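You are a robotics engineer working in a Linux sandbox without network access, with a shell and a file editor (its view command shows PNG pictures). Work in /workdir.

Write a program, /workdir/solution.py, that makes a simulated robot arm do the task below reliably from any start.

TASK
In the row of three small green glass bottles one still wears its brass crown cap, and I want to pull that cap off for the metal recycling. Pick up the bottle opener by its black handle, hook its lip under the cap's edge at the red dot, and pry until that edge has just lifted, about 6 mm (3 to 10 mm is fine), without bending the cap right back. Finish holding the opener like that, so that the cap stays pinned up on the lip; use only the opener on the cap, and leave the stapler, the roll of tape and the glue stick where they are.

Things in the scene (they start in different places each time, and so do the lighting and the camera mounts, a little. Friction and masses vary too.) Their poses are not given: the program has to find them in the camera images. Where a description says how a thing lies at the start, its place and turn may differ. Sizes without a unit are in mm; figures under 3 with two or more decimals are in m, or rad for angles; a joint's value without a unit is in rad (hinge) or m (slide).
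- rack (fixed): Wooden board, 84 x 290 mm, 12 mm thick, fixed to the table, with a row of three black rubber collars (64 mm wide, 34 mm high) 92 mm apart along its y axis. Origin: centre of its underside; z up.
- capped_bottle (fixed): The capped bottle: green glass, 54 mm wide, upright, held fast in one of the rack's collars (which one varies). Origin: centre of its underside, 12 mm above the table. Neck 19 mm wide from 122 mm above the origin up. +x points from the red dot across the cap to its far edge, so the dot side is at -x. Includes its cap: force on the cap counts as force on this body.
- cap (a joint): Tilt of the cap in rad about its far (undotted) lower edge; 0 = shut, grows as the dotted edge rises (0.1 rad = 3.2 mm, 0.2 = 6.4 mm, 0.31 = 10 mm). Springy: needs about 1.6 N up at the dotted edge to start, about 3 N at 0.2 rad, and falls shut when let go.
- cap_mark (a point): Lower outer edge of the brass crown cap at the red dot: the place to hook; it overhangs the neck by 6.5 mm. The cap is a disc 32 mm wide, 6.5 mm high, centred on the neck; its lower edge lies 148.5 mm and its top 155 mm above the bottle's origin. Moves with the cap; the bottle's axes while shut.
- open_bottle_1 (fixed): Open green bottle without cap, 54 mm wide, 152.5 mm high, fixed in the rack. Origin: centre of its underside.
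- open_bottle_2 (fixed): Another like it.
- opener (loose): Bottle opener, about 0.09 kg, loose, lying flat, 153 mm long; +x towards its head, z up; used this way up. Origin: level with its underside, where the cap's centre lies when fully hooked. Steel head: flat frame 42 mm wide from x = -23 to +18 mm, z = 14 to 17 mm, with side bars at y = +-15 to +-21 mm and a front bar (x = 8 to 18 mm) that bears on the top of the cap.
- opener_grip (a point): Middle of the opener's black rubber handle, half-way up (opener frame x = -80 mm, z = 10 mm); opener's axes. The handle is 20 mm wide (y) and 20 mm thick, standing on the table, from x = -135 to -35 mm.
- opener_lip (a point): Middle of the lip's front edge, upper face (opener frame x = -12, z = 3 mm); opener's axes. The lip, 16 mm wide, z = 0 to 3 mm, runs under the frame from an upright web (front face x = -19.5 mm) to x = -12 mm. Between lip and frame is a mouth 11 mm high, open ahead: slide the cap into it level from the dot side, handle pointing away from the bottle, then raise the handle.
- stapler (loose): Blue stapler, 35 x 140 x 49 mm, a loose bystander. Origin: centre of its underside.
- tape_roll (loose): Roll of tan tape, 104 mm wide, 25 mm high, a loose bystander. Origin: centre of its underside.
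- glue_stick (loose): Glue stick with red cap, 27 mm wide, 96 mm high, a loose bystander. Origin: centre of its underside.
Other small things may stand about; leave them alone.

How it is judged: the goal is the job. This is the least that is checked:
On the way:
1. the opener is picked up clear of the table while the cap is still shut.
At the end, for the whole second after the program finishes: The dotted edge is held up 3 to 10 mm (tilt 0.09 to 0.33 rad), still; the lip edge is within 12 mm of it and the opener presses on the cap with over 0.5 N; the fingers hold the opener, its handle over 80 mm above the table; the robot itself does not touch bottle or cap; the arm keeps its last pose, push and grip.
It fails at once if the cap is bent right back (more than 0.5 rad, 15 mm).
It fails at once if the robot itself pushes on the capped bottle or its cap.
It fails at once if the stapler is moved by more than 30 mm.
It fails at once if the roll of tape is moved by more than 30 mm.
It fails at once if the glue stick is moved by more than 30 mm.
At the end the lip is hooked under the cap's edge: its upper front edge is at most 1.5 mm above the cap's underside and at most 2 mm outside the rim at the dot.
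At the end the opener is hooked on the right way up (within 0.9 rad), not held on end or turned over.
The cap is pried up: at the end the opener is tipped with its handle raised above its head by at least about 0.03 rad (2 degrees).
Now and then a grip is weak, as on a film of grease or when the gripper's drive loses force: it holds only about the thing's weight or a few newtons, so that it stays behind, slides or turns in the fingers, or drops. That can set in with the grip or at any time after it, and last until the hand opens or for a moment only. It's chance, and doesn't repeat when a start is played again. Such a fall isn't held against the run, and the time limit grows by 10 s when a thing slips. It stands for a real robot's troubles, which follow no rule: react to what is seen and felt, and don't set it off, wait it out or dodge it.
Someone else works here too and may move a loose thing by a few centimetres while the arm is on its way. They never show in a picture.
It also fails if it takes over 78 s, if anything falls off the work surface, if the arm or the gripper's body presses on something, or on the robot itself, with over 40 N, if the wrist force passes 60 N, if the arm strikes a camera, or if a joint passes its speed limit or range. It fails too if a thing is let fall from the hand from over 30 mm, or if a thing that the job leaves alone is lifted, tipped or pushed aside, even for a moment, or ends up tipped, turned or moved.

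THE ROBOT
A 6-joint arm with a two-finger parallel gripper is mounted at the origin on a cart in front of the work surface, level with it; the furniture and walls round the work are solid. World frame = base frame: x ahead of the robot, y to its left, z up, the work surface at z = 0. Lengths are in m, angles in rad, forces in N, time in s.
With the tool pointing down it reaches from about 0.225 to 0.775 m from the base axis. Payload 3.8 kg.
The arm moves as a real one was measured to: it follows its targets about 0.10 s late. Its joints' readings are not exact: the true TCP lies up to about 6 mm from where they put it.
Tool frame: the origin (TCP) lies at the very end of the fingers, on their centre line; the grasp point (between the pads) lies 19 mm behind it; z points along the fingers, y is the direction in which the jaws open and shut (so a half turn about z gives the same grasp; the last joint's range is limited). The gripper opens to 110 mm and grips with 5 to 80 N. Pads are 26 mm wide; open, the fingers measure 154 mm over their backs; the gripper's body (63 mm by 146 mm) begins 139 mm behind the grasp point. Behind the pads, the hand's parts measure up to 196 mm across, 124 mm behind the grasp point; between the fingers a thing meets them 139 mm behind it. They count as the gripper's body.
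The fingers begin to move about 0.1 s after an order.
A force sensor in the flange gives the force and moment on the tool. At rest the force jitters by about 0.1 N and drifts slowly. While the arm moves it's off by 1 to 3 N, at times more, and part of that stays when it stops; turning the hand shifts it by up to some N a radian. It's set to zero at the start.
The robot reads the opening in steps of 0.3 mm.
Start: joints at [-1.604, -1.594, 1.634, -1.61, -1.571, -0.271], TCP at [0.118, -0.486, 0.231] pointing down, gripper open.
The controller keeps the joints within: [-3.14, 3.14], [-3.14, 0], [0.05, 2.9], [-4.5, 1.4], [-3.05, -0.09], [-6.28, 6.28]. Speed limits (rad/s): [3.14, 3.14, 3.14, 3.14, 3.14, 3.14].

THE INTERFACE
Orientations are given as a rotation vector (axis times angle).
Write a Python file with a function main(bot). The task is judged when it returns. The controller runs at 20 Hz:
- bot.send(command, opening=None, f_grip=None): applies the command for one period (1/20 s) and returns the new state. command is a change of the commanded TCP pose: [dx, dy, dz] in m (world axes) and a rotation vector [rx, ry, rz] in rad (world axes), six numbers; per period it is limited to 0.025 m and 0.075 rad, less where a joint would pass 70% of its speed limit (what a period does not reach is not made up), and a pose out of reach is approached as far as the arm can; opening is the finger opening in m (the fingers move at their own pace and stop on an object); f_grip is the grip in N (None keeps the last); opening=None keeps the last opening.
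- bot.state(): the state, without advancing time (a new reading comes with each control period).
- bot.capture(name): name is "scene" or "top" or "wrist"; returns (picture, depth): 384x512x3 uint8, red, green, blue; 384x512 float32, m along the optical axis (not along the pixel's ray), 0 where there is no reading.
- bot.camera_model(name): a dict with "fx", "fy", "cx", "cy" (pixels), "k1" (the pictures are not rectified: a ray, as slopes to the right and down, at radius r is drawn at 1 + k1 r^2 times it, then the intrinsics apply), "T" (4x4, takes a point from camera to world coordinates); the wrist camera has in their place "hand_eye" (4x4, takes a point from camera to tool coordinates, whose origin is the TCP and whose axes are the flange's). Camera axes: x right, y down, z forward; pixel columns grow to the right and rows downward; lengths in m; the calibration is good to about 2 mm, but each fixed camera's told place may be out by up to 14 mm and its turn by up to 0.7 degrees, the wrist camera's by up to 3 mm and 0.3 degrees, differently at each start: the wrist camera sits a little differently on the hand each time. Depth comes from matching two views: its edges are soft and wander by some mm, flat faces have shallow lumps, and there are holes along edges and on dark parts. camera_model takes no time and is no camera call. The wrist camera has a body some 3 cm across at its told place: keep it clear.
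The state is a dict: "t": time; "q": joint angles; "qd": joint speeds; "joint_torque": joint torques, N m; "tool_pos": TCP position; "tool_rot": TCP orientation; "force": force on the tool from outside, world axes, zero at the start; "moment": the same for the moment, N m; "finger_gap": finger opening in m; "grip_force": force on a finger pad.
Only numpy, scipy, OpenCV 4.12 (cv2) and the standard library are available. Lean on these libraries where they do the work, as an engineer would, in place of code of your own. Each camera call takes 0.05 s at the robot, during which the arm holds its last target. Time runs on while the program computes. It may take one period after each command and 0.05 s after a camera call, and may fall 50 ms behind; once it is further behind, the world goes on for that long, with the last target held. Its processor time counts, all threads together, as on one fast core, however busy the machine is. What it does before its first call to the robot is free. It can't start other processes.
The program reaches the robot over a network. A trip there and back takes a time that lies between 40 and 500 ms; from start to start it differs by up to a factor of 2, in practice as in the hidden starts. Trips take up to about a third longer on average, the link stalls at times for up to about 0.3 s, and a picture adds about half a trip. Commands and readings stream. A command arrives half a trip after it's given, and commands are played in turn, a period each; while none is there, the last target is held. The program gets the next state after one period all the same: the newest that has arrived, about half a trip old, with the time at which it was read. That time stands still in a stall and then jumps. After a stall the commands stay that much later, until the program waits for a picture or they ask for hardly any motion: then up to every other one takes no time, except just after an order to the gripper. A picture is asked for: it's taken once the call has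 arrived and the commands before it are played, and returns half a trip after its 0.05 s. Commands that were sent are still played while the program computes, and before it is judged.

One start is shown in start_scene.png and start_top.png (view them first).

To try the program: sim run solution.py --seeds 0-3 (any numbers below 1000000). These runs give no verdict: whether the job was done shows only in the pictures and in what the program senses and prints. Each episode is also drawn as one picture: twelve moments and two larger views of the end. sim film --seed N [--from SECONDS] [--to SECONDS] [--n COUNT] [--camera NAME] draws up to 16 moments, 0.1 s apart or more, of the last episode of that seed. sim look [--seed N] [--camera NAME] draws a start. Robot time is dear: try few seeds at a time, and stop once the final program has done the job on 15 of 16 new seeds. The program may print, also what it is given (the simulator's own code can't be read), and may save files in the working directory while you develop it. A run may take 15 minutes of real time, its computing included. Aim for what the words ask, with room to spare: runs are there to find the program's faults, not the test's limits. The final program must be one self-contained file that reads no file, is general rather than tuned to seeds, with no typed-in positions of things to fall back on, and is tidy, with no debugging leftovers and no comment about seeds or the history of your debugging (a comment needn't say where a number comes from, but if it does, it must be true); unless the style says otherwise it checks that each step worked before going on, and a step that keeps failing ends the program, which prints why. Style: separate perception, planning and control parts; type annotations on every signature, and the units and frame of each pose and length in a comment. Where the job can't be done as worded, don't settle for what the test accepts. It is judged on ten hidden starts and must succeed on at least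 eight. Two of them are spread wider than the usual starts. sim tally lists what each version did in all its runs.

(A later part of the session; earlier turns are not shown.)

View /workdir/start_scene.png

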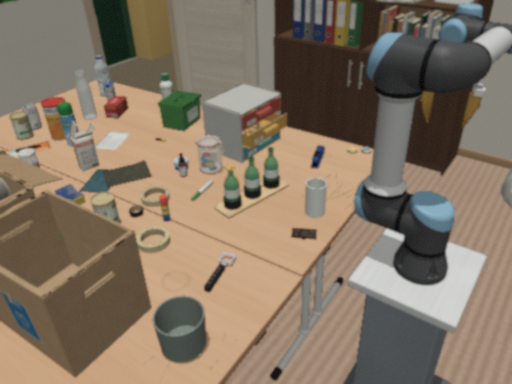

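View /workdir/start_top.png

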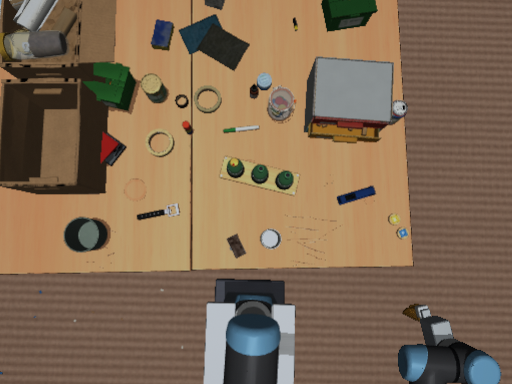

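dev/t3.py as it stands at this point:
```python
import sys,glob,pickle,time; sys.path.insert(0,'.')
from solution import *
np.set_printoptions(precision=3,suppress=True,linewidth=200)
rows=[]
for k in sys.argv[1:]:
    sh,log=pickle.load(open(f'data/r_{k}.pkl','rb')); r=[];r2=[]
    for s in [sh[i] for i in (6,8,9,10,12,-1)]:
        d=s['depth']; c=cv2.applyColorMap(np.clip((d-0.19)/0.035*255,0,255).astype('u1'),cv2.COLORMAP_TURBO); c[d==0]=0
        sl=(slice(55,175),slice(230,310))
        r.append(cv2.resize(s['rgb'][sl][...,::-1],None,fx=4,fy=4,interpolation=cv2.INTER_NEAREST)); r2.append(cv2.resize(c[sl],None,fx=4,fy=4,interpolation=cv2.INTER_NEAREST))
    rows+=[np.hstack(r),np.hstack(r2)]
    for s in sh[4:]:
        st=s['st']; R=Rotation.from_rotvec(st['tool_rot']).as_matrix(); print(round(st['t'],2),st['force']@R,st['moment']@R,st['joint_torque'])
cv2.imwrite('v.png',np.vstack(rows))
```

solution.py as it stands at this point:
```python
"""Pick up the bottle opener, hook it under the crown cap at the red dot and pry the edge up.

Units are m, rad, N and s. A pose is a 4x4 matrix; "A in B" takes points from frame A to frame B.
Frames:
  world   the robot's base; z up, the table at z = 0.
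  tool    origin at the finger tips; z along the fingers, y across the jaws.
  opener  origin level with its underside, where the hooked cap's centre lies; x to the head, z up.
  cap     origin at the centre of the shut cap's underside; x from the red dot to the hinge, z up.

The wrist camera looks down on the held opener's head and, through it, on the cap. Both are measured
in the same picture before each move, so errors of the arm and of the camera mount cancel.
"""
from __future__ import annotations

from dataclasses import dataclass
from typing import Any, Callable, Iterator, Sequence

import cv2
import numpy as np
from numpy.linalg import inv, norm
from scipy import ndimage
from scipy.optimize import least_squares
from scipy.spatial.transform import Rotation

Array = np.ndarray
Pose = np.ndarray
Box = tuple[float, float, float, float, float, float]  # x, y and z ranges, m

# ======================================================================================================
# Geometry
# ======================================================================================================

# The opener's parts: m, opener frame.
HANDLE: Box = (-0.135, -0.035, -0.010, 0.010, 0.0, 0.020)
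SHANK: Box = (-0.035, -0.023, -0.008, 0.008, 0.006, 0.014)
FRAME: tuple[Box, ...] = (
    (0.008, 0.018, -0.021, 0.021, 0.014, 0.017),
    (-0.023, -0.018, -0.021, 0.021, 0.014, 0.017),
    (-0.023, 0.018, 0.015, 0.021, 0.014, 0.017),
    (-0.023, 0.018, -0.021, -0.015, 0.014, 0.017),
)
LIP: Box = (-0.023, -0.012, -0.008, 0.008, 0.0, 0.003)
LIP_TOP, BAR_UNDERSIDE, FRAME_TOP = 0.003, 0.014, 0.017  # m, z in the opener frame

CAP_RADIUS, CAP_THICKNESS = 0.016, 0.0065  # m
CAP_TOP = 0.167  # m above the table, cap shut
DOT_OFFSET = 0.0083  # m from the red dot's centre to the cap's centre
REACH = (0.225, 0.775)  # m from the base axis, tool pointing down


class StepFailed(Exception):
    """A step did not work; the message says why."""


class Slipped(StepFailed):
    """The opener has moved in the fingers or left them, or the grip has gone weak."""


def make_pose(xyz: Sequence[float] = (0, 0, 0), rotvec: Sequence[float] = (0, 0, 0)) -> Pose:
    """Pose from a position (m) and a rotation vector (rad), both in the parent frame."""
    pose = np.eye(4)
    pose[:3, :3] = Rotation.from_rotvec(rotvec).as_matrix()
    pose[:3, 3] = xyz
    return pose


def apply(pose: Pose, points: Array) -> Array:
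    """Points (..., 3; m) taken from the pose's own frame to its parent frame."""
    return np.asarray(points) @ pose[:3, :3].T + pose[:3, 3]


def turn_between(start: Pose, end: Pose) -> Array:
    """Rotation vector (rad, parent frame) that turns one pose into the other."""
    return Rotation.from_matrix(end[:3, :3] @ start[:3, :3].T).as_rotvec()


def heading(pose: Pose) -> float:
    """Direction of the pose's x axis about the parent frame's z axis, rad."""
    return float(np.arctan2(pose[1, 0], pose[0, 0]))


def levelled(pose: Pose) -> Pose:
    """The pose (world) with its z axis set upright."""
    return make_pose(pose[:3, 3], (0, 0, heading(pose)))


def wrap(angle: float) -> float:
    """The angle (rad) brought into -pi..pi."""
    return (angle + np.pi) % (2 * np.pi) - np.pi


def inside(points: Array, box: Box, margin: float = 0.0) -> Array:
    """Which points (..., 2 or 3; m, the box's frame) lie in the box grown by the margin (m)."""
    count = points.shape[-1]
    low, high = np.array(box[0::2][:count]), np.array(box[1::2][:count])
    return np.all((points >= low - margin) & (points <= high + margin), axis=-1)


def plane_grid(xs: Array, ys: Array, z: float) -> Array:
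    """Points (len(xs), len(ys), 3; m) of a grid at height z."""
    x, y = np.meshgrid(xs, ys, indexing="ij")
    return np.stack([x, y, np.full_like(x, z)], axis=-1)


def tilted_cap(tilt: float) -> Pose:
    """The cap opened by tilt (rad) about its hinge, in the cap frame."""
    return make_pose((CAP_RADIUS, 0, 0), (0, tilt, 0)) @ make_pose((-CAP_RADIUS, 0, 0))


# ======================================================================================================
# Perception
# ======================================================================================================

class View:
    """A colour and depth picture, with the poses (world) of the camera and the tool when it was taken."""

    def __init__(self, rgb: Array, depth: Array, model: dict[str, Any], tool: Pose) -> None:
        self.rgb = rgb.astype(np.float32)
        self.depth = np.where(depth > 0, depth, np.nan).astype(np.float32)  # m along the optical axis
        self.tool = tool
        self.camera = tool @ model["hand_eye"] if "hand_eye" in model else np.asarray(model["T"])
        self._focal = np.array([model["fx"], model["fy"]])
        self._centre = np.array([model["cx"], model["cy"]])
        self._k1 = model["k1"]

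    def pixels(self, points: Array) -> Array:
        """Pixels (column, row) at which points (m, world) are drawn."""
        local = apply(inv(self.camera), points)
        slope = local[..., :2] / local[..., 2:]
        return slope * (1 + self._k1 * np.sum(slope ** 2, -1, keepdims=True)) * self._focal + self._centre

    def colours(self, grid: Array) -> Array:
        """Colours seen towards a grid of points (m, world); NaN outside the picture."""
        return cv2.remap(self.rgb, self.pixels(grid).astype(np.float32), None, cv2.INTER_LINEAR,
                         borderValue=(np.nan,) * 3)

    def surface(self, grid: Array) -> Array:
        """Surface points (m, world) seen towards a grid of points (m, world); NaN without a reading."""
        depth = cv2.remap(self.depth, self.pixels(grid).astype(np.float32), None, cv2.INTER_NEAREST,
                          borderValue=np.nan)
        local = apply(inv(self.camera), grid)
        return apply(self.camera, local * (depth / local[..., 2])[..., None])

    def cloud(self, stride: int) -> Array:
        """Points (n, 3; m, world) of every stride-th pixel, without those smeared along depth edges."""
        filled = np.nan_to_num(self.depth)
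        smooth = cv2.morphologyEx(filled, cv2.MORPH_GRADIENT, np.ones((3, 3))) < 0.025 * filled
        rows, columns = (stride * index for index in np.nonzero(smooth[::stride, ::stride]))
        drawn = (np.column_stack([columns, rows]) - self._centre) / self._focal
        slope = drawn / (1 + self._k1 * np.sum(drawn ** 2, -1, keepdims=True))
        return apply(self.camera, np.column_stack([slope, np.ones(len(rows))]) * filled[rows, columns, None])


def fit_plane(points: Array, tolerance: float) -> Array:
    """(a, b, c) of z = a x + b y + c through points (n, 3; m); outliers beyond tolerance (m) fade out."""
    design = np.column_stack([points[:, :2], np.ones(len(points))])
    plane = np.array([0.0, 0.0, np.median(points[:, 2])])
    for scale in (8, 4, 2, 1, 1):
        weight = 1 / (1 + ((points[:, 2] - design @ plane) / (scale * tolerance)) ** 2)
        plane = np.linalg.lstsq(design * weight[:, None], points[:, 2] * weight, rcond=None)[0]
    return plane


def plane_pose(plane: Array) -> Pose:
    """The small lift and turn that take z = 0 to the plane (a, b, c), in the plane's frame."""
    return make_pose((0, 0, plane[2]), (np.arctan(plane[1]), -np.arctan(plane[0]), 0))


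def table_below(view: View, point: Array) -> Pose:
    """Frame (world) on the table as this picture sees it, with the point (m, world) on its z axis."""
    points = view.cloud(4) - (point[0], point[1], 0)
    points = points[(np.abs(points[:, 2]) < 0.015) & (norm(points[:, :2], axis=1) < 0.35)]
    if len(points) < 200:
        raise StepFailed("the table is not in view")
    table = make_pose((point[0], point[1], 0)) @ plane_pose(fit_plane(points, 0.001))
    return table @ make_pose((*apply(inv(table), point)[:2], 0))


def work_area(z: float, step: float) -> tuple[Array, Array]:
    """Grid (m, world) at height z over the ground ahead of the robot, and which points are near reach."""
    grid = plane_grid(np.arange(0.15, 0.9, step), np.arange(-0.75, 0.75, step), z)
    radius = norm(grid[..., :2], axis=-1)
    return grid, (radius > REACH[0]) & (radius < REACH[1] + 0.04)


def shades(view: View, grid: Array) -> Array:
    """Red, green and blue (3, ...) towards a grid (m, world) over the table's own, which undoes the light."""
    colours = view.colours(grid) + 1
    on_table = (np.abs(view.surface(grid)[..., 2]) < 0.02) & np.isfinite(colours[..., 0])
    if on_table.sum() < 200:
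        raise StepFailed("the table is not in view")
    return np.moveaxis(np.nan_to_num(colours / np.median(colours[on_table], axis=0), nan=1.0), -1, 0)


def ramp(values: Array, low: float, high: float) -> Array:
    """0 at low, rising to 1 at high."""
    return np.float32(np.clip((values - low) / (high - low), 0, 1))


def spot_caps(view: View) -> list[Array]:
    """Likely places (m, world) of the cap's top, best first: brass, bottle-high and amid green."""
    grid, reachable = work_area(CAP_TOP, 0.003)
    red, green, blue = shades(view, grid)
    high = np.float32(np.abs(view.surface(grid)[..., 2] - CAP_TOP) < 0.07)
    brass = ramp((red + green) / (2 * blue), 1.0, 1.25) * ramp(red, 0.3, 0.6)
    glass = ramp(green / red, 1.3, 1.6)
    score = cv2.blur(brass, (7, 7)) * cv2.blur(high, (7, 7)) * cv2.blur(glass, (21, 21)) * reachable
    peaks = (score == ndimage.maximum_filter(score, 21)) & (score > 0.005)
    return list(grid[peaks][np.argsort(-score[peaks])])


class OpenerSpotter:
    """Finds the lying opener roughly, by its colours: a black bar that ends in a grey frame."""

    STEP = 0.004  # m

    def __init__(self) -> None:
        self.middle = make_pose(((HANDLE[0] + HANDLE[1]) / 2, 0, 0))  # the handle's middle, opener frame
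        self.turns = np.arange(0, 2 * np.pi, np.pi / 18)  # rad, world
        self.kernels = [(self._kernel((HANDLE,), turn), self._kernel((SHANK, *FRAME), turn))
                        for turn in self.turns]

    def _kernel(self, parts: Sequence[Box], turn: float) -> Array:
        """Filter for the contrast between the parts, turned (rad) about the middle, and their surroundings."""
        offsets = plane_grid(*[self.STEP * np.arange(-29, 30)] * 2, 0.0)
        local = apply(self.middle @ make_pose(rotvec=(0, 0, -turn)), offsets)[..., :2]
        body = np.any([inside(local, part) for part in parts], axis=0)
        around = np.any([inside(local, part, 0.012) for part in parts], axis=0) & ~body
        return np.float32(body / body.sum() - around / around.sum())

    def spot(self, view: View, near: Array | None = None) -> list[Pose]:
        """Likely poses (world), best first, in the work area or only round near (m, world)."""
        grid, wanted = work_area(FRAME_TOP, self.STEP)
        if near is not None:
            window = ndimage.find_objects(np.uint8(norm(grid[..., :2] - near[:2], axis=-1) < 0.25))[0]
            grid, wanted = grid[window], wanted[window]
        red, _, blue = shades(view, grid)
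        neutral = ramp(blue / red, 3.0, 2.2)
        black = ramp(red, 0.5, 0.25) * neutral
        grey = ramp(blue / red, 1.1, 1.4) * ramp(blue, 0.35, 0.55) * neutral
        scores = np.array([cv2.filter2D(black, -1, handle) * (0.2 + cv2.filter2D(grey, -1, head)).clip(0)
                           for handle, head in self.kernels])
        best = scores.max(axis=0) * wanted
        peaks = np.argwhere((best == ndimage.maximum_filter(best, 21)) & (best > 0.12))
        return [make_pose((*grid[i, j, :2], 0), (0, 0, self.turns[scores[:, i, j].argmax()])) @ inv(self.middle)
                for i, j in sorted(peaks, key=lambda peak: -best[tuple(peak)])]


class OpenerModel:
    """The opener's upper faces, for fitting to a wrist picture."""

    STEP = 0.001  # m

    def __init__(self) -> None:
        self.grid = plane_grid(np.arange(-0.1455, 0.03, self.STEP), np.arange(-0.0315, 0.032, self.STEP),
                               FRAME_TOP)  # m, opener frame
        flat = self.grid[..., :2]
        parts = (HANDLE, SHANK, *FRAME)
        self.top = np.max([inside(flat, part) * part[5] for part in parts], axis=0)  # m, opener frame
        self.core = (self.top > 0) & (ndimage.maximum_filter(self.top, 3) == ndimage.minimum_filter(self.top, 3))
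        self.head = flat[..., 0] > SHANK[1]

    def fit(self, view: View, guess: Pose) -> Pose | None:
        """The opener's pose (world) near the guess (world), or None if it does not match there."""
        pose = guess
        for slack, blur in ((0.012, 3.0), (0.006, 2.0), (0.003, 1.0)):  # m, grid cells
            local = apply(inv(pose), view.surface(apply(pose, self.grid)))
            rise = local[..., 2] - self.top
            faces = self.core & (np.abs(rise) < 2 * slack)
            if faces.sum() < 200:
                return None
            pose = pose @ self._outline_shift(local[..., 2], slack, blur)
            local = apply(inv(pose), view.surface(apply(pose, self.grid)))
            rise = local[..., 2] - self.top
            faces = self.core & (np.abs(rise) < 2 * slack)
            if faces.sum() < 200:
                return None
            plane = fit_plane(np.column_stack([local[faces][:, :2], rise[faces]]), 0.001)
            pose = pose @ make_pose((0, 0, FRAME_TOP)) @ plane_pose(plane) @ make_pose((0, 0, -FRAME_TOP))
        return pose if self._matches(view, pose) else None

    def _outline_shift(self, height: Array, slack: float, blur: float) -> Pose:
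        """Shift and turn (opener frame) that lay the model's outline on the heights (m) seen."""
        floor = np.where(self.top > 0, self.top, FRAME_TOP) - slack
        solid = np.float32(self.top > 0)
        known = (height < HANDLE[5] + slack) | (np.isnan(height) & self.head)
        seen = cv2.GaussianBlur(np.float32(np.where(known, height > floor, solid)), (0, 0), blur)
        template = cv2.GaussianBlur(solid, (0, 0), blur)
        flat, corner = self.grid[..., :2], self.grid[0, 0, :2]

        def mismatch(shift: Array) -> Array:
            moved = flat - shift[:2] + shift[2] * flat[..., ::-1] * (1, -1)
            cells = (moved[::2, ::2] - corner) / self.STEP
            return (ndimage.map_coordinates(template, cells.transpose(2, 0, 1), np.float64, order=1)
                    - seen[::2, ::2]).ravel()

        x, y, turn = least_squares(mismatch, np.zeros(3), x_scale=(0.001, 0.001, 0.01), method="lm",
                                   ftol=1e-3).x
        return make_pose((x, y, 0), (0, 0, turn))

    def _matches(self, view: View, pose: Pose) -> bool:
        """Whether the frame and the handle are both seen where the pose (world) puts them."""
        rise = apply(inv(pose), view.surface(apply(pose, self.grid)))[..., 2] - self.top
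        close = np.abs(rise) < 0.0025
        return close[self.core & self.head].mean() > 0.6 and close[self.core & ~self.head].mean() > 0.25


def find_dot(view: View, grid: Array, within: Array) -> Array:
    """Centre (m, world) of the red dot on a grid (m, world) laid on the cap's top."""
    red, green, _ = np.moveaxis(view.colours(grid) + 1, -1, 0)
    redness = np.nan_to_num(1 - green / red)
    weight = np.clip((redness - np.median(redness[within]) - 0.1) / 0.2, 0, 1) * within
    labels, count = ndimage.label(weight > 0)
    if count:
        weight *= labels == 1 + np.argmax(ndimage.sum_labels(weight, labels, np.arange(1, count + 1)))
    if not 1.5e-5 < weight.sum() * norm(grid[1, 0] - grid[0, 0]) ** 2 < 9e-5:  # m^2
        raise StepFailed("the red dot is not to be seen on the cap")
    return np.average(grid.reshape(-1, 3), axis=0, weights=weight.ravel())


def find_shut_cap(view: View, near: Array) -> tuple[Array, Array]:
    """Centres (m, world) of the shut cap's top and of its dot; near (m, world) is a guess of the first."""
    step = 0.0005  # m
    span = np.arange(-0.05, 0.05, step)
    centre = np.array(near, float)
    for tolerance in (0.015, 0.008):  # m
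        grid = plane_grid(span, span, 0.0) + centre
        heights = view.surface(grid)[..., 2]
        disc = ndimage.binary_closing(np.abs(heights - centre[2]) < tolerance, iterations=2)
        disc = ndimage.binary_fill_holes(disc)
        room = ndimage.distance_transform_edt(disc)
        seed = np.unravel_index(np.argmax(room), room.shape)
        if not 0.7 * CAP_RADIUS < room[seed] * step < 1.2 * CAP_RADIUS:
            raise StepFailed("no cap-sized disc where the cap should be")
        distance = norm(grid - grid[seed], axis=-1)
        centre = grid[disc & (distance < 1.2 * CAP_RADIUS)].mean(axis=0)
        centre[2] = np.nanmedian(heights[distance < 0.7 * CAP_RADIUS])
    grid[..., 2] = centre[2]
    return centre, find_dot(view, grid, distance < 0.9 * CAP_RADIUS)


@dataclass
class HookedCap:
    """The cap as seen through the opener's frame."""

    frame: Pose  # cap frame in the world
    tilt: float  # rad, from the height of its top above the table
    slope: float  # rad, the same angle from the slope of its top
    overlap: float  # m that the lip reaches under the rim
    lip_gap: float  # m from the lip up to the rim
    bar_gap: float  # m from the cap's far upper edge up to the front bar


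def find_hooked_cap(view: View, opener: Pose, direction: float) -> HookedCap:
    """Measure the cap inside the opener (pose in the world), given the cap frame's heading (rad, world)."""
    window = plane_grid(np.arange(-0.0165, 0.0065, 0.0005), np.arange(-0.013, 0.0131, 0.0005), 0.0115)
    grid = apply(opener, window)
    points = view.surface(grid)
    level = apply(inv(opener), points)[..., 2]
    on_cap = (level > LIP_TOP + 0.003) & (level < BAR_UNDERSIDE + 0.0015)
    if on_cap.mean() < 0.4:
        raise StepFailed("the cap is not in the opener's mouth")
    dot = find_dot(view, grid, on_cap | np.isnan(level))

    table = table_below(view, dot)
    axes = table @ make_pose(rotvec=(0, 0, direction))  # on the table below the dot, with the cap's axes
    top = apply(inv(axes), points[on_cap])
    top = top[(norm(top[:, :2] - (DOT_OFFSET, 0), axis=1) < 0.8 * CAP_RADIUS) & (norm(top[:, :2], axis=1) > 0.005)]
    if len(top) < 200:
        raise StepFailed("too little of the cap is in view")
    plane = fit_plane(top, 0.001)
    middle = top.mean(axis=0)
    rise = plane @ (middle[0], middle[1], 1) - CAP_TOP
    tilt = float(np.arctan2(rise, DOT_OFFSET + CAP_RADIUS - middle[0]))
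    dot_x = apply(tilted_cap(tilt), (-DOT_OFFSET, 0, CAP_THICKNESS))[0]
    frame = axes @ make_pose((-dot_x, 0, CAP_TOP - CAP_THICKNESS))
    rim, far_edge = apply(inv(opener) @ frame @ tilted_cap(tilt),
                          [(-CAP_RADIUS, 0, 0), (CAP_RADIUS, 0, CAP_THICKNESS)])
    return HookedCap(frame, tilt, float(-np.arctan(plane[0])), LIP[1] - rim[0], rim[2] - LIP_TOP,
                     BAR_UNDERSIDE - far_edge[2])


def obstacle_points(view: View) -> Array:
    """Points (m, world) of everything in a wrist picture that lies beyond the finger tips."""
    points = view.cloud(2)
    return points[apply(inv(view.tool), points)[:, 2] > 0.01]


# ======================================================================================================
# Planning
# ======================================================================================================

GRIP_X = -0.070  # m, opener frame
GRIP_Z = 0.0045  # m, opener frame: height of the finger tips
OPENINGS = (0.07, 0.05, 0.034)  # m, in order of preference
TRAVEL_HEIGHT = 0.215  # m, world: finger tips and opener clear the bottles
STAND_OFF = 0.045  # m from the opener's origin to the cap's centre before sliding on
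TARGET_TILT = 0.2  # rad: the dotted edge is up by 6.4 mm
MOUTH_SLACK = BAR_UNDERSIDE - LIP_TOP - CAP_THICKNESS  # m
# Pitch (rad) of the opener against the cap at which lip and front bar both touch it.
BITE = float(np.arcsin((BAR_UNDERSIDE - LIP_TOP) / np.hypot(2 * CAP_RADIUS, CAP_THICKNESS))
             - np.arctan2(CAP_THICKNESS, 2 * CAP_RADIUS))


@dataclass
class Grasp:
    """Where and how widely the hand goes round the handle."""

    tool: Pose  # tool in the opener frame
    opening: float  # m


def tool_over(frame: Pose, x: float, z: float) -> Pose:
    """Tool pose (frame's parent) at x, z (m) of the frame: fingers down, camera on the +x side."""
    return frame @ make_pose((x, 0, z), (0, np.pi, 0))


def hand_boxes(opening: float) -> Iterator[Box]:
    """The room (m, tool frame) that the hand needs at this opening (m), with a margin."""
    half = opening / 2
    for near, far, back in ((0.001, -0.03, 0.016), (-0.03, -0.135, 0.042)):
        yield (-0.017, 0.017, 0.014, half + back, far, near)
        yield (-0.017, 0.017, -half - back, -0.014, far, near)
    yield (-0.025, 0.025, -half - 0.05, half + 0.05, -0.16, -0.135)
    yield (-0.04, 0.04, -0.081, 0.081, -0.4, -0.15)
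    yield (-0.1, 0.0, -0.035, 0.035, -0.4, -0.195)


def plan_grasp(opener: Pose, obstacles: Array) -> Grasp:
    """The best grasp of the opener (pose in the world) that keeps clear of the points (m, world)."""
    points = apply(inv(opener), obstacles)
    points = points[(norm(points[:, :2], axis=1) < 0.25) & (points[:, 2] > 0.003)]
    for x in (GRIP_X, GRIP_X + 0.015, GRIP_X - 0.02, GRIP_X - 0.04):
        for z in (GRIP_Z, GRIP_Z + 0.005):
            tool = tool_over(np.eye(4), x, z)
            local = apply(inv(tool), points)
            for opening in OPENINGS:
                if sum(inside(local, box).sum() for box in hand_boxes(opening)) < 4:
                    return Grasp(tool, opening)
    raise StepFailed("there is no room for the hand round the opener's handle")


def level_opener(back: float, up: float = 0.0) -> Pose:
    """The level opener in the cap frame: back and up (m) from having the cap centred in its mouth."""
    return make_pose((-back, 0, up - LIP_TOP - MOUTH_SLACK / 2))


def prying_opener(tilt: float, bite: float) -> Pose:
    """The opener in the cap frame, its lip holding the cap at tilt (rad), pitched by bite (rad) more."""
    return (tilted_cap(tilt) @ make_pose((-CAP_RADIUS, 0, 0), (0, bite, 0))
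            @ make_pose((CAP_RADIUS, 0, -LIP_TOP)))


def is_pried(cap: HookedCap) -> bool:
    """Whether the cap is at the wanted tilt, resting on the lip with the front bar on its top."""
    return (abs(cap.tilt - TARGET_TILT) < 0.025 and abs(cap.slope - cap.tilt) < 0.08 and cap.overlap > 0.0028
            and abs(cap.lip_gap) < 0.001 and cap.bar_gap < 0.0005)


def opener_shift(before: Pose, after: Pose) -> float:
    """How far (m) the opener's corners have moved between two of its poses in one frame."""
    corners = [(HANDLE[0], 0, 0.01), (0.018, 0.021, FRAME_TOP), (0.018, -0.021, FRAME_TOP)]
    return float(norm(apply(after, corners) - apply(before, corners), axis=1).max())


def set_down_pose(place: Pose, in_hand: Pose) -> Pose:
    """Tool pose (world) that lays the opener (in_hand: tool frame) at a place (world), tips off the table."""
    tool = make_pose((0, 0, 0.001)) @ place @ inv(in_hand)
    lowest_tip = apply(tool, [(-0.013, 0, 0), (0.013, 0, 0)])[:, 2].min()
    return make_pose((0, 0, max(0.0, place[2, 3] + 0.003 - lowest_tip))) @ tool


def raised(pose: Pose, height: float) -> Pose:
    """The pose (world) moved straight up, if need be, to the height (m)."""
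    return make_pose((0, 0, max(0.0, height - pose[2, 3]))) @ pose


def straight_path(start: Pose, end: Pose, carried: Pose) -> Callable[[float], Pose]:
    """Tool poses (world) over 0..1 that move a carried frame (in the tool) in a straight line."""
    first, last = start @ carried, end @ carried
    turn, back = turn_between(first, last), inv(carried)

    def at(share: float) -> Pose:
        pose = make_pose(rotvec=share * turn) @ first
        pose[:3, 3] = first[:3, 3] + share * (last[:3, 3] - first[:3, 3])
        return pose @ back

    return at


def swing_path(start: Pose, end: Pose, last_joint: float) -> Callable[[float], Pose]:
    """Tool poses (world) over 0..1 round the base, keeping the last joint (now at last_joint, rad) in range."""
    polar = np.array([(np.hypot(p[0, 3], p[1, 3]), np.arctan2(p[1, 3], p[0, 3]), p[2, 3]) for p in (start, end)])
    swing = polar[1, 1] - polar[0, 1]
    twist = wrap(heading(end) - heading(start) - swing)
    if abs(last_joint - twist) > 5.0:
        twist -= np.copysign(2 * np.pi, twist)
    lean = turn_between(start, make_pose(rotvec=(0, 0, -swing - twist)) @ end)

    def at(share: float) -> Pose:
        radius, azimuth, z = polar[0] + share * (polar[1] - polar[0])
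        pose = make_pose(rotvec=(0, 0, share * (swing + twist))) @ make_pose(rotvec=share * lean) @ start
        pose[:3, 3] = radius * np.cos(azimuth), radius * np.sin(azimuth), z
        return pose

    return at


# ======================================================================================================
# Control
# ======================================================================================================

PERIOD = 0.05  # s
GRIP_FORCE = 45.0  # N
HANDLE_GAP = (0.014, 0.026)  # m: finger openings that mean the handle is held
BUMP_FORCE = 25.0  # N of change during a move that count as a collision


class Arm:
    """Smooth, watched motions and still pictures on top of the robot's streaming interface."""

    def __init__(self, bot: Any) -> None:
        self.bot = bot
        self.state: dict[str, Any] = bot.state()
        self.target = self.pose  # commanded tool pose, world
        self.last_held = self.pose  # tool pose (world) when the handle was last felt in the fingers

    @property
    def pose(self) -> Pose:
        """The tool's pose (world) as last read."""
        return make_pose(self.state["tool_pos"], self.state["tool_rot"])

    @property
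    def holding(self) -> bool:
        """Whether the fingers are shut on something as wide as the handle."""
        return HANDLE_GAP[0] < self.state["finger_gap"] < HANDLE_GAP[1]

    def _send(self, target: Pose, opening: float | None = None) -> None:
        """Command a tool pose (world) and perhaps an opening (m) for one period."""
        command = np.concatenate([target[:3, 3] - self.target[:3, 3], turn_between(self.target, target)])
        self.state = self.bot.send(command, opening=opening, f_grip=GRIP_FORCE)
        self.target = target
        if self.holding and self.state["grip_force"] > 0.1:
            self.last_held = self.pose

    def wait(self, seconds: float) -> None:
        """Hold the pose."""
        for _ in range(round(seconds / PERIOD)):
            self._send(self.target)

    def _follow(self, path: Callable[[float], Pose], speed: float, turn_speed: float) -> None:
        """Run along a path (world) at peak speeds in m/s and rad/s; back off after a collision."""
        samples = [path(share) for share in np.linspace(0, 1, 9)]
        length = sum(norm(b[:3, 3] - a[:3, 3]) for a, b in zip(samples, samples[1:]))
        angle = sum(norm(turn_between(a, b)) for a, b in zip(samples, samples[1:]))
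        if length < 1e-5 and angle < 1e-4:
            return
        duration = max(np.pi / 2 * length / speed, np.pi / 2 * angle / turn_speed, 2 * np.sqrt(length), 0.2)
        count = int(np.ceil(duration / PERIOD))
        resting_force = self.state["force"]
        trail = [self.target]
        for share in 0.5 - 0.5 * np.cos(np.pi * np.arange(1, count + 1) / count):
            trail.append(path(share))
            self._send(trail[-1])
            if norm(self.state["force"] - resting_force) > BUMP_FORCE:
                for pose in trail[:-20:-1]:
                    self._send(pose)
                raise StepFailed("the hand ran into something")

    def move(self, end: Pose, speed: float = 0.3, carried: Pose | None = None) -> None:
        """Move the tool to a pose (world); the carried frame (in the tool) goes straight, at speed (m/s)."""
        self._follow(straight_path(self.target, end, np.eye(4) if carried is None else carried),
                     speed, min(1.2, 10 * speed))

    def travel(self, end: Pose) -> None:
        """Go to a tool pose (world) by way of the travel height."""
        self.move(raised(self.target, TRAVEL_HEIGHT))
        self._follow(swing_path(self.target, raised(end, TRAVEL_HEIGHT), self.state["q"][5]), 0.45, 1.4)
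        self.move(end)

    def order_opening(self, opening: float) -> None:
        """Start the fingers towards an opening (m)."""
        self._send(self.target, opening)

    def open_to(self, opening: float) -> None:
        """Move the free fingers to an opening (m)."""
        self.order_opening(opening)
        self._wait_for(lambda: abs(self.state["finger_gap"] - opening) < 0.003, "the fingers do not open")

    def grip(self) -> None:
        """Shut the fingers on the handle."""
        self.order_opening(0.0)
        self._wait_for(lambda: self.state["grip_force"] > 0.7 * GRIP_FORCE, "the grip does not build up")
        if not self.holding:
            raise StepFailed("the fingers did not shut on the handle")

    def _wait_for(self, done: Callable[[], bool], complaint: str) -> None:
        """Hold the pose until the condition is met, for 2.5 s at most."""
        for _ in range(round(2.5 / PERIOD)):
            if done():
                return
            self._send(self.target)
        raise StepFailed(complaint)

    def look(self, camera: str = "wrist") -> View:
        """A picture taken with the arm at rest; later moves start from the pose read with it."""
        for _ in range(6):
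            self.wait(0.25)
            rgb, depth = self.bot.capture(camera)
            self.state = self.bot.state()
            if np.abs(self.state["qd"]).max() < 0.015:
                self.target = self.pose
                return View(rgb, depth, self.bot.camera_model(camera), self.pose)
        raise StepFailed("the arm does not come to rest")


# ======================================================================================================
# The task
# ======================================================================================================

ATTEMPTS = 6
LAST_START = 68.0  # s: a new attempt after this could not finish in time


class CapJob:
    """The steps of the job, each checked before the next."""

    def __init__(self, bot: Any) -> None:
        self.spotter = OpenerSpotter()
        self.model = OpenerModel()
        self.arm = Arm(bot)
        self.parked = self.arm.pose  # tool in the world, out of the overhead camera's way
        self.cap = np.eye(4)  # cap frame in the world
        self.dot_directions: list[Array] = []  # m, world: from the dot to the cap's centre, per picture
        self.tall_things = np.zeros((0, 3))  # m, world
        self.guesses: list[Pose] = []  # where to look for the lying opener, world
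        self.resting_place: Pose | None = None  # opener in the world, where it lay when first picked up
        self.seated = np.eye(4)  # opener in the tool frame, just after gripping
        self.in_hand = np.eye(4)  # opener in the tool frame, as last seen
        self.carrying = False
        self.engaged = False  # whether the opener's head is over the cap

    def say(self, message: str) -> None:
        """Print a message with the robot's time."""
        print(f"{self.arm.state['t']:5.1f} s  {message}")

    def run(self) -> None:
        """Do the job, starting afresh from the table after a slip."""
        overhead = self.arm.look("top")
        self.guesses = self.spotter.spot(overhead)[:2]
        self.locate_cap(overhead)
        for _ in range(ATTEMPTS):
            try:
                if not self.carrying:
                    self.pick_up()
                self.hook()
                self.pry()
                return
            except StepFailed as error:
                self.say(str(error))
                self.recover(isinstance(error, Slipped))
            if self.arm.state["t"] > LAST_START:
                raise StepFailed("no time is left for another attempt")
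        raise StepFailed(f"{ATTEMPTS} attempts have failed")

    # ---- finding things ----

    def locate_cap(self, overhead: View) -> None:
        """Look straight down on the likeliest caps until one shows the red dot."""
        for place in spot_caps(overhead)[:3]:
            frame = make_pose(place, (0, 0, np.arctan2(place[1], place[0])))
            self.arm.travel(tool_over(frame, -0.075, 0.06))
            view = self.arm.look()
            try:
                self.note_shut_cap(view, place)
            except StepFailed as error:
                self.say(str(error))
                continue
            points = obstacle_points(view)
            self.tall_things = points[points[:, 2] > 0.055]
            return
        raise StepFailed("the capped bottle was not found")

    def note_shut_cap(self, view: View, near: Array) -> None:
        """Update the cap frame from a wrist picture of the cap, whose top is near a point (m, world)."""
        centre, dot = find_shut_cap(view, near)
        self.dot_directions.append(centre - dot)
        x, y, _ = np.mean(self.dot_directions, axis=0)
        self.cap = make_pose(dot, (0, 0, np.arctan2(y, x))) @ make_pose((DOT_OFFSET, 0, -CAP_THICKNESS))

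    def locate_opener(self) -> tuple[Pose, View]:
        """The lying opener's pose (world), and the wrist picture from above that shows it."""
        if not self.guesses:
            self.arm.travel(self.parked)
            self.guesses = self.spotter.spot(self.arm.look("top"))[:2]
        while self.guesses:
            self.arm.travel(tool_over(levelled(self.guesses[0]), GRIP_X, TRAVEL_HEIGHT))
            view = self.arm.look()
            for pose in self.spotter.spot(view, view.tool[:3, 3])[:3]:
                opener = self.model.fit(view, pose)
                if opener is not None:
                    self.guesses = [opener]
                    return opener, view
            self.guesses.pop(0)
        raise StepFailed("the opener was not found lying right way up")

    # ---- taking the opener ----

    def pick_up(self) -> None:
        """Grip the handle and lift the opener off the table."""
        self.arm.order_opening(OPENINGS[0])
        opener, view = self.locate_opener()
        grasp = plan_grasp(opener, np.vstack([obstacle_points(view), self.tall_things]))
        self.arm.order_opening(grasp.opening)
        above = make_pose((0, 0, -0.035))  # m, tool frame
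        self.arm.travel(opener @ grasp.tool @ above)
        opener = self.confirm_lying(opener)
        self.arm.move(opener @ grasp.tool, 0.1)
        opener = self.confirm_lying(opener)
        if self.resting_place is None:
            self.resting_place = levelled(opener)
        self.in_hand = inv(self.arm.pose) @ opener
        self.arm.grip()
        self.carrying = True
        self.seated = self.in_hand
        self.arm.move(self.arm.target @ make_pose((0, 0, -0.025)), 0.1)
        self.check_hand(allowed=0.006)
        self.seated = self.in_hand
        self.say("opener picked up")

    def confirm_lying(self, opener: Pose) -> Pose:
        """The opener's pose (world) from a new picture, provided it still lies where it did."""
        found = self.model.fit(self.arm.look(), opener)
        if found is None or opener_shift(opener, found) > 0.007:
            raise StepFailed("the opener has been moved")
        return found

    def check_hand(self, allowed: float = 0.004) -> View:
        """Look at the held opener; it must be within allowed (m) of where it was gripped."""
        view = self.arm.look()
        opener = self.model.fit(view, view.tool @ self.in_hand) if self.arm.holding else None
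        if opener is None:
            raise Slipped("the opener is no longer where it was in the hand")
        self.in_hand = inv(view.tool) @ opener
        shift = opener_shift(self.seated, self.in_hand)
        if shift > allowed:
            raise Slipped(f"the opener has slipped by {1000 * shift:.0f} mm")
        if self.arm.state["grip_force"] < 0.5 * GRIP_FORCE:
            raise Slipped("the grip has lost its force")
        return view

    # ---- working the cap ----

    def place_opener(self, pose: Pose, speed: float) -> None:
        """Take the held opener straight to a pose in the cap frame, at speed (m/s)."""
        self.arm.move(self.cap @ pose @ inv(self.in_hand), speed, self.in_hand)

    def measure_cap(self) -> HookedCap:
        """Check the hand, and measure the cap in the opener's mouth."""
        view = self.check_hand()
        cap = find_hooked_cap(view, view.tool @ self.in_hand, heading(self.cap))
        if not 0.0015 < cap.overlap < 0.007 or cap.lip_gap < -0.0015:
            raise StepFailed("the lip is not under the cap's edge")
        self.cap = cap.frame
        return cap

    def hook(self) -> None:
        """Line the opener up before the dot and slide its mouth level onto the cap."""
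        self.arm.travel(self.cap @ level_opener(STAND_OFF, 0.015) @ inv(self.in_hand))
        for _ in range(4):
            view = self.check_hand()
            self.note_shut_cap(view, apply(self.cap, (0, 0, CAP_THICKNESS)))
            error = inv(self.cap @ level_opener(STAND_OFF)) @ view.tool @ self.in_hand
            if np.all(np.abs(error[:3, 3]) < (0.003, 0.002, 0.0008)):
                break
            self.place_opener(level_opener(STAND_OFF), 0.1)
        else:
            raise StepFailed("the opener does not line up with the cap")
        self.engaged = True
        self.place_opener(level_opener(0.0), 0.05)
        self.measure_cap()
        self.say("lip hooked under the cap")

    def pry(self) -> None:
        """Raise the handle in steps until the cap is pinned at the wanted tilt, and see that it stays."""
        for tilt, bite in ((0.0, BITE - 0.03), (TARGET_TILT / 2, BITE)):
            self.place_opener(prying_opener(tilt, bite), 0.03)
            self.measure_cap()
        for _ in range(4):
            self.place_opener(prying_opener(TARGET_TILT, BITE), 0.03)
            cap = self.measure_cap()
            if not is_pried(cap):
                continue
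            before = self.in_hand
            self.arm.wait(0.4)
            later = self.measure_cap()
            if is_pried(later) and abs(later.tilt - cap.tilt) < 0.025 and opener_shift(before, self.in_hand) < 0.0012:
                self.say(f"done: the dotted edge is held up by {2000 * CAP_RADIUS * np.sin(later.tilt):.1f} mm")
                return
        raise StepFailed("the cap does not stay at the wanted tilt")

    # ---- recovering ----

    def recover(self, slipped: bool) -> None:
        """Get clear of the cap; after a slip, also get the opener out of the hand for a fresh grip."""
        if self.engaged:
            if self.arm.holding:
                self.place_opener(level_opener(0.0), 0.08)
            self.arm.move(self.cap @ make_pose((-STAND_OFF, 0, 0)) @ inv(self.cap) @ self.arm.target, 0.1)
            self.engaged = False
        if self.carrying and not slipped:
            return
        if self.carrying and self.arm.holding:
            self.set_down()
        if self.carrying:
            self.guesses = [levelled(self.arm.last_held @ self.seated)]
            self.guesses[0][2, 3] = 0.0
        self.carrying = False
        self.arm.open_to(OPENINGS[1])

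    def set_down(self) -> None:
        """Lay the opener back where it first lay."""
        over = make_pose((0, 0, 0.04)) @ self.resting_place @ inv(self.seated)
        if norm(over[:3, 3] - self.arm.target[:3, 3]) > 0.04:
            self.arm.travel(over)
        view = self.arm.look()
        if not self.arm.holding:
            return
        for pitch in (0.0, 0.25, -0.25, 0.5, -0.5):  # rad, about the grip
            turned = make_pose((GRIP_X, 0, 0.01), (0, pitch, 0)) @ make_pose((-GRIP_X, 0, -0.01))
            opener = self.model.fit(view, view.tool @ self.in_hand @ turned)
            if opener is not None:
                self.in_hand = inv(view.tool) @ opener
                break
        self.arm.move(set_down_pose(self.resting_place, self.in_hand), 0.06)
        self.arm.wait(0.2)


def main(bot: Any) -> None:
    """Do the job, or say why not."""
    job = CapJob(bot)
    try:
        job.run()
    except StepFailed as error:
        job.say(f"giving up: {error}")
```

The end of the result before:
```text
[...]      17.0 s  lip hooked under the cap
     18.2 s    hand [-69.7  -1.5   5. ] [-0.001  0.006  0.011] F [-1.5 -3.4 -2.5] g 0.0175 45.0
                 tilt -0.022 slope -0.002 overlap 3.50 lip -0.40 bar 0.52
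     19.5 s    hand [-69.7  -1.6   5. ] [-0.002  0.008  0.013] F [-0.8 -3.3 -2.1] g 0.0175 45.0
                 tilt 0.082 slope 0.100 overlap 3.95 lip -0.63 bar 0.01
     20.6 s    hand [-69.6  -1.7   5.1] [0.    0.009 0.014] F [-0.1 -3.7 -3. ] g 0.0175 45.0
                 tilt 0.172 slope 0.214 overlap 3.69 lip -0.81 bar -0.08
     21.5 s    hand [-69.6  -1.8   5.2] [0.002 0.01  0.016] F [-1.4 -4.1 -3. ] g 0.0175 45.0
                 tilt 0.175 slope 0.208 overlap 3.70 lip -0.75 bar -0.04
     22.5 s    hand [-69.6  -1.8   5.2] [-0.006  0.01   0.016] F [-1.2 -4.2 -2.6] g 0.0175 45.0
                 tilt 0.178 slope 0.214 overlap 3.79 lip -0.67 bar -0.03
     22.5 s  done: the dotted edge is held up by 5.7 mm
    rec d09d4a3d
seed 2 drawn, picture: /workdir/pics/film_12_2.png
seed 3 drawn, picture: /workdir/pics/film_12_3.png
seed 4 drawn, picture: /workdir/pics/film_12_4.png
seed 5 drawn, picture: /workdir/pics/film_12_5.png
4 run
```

```bash
cd /workdir; python3 - <<'E'
import pickle,numpy as np
np.set_printoptions(precision=2,suppress=True,linewidth=200)
for k in ('d09d4a3d','10d4c59e','8dc4b5d8'):
    sh,log=pickle.load(open(f'data/r_{k}.pkl','rb'))
    qd=np.array([l['qd'] for l in log]); print(abs(qd).max(0),[log[i]['t'] for i in abs(qd).argmax(0)])
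sh,log=pickle.load(open('data/r_10d4c59e.pkl','rb'))
print([(round(l['t'],2),round(l['grip_force'],1),round(l['finger_gap']*1e3,1)) for l in log if 8<l['t']<13])
s=open('solution.py').read()
s=s.replace("DOT_OFFSET = 0.0083","DOT_OFFSET = 0.008")
s=s.replace('''def find_hooked_cap(view: View, opener: Pose, direction: float) -> HookedCap:
    """Measure the cap inside the opener (pose in the world), given the cap frame's heading (rad, world)."""''','''def find_hooked_cap(view: View, opener: Pose, direction: float, shut_height: float | None) -> HookedCap:
    """Measure the cap inside the opener (pose in the world), given the cap frame's heading (rad, world).

    shut_height (m above the table) is where its top was seen when shut; None says that it is shut now.
    """''')
s=s.replace('''    rise = plane @ (middle[0], middle[1], 1) - CAP_TOP
    tilt = float(np.arctan2(rise, DOT_OFFSET + CAP_RADIUS - middle[0]))
''','''    height = float(plane @ (middle[0], middle[1], 1))
    if shut_height is None:
        shut_height = height
    tilt = float(np.arctan2(height - shut_height, DOT_OFFSET + CAP_RADIUS - middle[0]))
''').replace("(-dot_x, 0, CAP_TOP - CAP_THICKNESS)","(-dot_x, 0, shut_height - CAP_THICKNESS)")
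s=s.replace('''    return HookedCap(frame, tilt, float(-np.arctan(plane[0])), LIP[1] - rim[0], rim[2] - LIP_TOP,
                     BAR_UNDERSIDE - far_edge[2])''','''    return HookedCap(frame, shut_height, tilt, float(-np.arctan(plane[0])), LIP[1] - rim[0],
                     rim[2] - LIP_TOP, BAR_UNDERSIDE - far_edge[2])''')
s=s.replace('''    tilt: float  # rad, from''','''    shut_height: float  # m of its top above the table when shut
    tilt: float  # rad, from''')
s=s.replace("def measure_cap(self) -> HookedCap:","def measure_cap(self, shut_height: float | None) -> HookedCap:").replace("measure the cap in the opener's mouth.","measure the cap in the opener's mouth (shut_height: m, see find_hooked_cap).")
s=s.replace("heading(self.cap))\n        if not 0.0015","heading(self.cap), shut_height)\n        if not 0.0015")
s=s.replace("""                self.hook()
                self.pry()""","""                self.pry(self.hook())""")
s=s.replace("def hook(self) -> None:","def hook(self) -> HookedCap:").replace("""        self.measure_cap()
        self.say("lip hooked under the cap")
""","""        cap = self.measure_cap(None)
        if abs(cap.shut_height - CAP_TOP) > 0.002:
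            raise StepFailed("the cap was not shut after hooking")
        self.say("lip hooked under the cap")
        return cap
""").replace("def pry(self) -> None:","def pry(self, shut: HookedCap) -> None:").replace("self.measure_cap()","self.measure_cap(shut.shut_height)")
s=s.replace('''def levelled(''','''def azimuth(pose: Pose) -> float:
    """Direction of the pose's origin (world) about the robot's base, rad."""
    return float(np.arctan2(pose[1, 3], pose[0, 3]))


def levelled(''')
s=s.replace("np.arctan2(p[1, 3], p[0, 3])","azimuth(p)").replace("radius, azimuth, z =","radius, bearing, z =").replace("np.cos(azimuth), radius * np.sin(azimuth)","np.cos(bearing), radius * np.sin(bearing)")
s=s.replace('''        angle = sum(norm(turn_between(a, b)) for a, b in zip(samples, samples[1:]))
''','''        turns = np.array([turn_between(a, b) for a, b in zip(samples, samples[1:])])
        swing = azimuth(samples[-1]) - azimuth(samples[0])
        angle = max(norm(turns, axis=1).sum(), abs(turns[:, 2].sum() - swing), abs(swing))
''').replace("0.45, 1.4)","0.45, 1.7)")
open('solution.py','w').write(s)
E
cat solution.py dev/rec.py > dev/run.py; sim run dev/run.py --seeds 6-13 > o.txt; grep -v -E "  hand |   cap \[|   tilt " o.txt; grep -B1 "done:" o.txt | grep tilt
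```

```text
[0.88 0.36 0.54 0.69 0.03 2.15] [2.1417, 12.5417, 11.35, 11.2583, 17.525, 4.7833]
[0.89 0.37 0.55 0.71 0.12 2.12] [2.125, 20.25, 14.8917, 12.8667, 25.175, 20.25]
[0.86 0.25 0.55 0.71 0.08 2.08] [2.1083, 20.35, 11.55, 7.4333, 17.9833, 12.9417]
[(8.01, 0.0, 69.9), (8.06, 0.0, 69.9), (8.11, 0.0, 69.9), (8.14, 0.0, 69.9), (8.21, 0.0, 69.9), (8.24, 0.0, 69.9), (8.31, 0.0, 69.9), (8.36, 0.0, 69.9), (8.4, 0.0, 69.9), (8.77, 0.0, 69.9), (8.82, 0.0, 69.9), (8.87, 0.0, 69.9), (8.92, 0.0, 69.9), (8.96, 0.0, 69.9), (9.02, 0.0, 63.0), (9.07, 0.0, 47.1), (9.12, 0.0, 27.9), (9.15, 45.0, 17.6), (9.2, 45.0, 17.6), (9.27, 45.0, 17.6), (9.31, 45.0, 17.6), (9.36, 23.8, 17.9), (9.41, 18.0, 18.2), (9.45, 17.4, 18.5), (9.51, 17.3, 18.5), (9.56, 17.2, 18.5), (9.61, 17.2, 18.5), (9.67, 17.2, 18.5), (9.72, 17.2, 18.5), (9.77, 17.2, 18.5), (9.82, 17.2, 18.5), (10.18, 17.2, 18.5), (10.22, 17.2, 18.5), (10.28, 17.2, 18.5), (10.31, 17.2, 18.5), (10.37, 17.2, 18.5), (10.72, 17.2, 18.5), (10.78, 17.2, 18.5), (10.82, 17.2, 18.5), (10.88, 17.2, 18.5), (10.92, 17.2, 18.5), (10.97, 17.2, 18.5), (11.03, 17.2, 18.5), (11.07, 17.2, 18.5), (11.12, 17.2, 18.5), (11.18, 17.2, 18.5), (11.22, 17.2, 18.5), (11.26, 17.2, 18.5), (11.32, 17.2, 18.5), (11.37, 17.2, 18.5), (11.43, 17.2, 18.5), (11.47, 17.2, 18.5), (11.53, 17.2, 18.5), (11.56, 17.2, 18.5), (11.62, 17.2, 18.5), (11.67, 17.2, 18.5), (11.72, 17.2, 18.5), (11.78, 17.2, 18.5), (11.82, 0.0, 21.4), (11.88, 0.0, 35.4), (11.92, 0.0, 43.9), (11.97, 0.0, 48.1), (12.02, 0.0, 49.4), (12.06, 0.0, 49.7), (12.12, 0.0, 50.0), (12.17, 0.0, 50.0), (12.22, 0.0, 50.0), (12.28, 0.0, 53.0), (12.32, 0.0, 63.4), (12.38, 0.0, 67.6), (12.43, 0.0, 69.2), (12.47, 0.0, 69.9), (12.51, 0.0, 69.9), (12.57, 0.0, 69.9), (12.62, 0.0, 69.9), (12.67, 0.0, 69.9), (12.72, 0.0, 69.9), (12.78, 0.0, 69.9), (12.82, 0.0, 69.9), (12.87, 0.0, 69.9), (12.92, 0.0, 69.9), (12.95, 0.0, 69.9)]
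seed 6: ran (24.33 s, 0.27 s of it while the program computed)
  peaks (forces smoothed over 0.04 s; joint_speed as a share of its limit): {'wrist_N': 2.46, 'joint_speed': 0.38}
  printed:
     11.4 s  opener picked up
     18.7 s  lip hooked under the cap
     23.0 s  done: the dotted edge is held up by 5.7 mm
    rec 5e5bed6d
seed 7: ran (23.11 s, 0.2 s of it while the program computed)
  peaks (forces smoothed over 0.04 s; joint_speed as a share of its limit): {'wrist_N': 3.76, 'joint_speed': 0.53}
  printed:
     10.6 s  opener picked up
     17.3 s  lip hooked under the cap
     21.7 s  done: the dotted edge is held up by 5.8 mm
    rec 50797518
seed 8: ran (30.97 s, 0.3 s of it while the program computed)
  peaks (forces smoothed over 0.04 s; joint_speed as a share of its limit): {'wrist_N': 5.53, 'joint_speed': 0.41}; upsets: ['opener was moved 16 mm at 8.2 s']
  printed:
      9.1 s  the opener has been moved
     15.8 s  opener picked up
     23.3 s  lip hooked under the cap
     29.6 s  done: the dotted edge is held up by 5.7 mm
    rec 3b5fef4f
seed 9: ran (31.74 s, 0.52 s of it while the program computed)
  peaks (forces smoothed over 0.04 s; joint_speed as a share of its limit): {'wrist_N': 2.47, 'joint_speed': 0.35}; upsets: ['opener was moved 22 mm at 8.8 s']
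  printed:
      9.8 s  the opener has been moved
     16.9 s  opener picked up
     25.5 s  lip hooked under the cap
     30.3 s  done: the dotted edge is held up by 5.6 mm
    rec c8d2ddc3
seed 10: ran (23.73 s, 0.42 s of it while the program computed)
  peaks (forces smoothed over 0.04 s; joint_speed as a share of its limit): {'wrist_N': 2.96, 'joint_speed': 0.35}
  printed:
     10.9 s  opener picked up
     18.1 s  lip hooked under the cap
     22.4 s  done: the dotted edge is held up by 5.7 mm
    rec a346ff8a
seed 11: ran (23.62 s, 0.32 s of it while the program computed)
  peaks (forces smoothed over 0.04 s; joint_speed as a share of its limit): {'wrist_N': 3.36, 'joint_speed': 0.56}
  printed:
     10.0 s  opener picked up
     17.3 s  lip hooked under the cap
     22.2 s  done: the dotted edge is held up by 5.7 mm
    rec 7fd7f653
seed 12: ran (24.94 s, 0.34 s of it while the program computed)
  peaks (forces smoothed over 0.04 s; joint_speed as a share of its limit): {'wrist_N': 5.04, 'joint_speed': 0.53}
  printed:
     12.0 s  opener picked up
     18.8 s  lip hooked under the cap
     23.5 s  done: the dotted edge is held up by 5.8 mm
    rec 05c52b7a
seed 13: ran (27.42 s, 0.42 s of it while the program computed)
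  peaks (forces smoothed over 0.04 s; joint_speed as a share of its limit): {'wrist_N': 3.06, 'joint_speed': 0.53}; upsets: ['opener was moved 32 mm at 4.9 s']
  printed:
     10.6 s  opener picked up
     17.0 s  lip hooked under the cap
     26.0 s  done: the dotted edge is held up by 5.7 mm
    rec 1c503f92
seed 6 drawn, picture: /workdir/pics/film_20_6.png
seed 7 drawn, picture: /workdir/pics/film_20_7.png
seed 8 drawn, picture: /workdir/pics/film_20_8.png
seed 9 drawn, picture: /workdir/pics/film_20_9.png
seed 10 drawn, picture: /workdir/pics/film_20_10.png
seed 11 drawn, picture: /workdir/pics/film_20_11.png
seed 12 drawn, picture: /workdir/pics/film_20_12.png
seed 13 drawn, picture: /workdir/pics/film_20_13.png
8 run
                 tilt 0.179 slope 0.164 overlap 3.56 lip -0.51 bar -0.11
                 tilt 0.181 slope 0.179 overlap 3.89 lip -0.52 bar -0.05
                 tilt 0.180 slope 0.175 overlap 3.67 lip -0.52 bar -0.14
                 tilt 0.176 slope 0.195 overlap 3.58 lip -0.54 bar -0.21
                 tilt 0.179 slope 0.164 overlap 4.06 lip -0.43 bar -0.23
                 tilt 0.179 slope 0.165 overlap 3.89 lip -0.48 bar -0.23
                 tilt 0.182 slope 0.191 overlap 3.30 lip -0.37 bar -0.22
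                 tilt 0.180 slope 0.183 overlap 4.05 lip -0.48 bar -0.17
```

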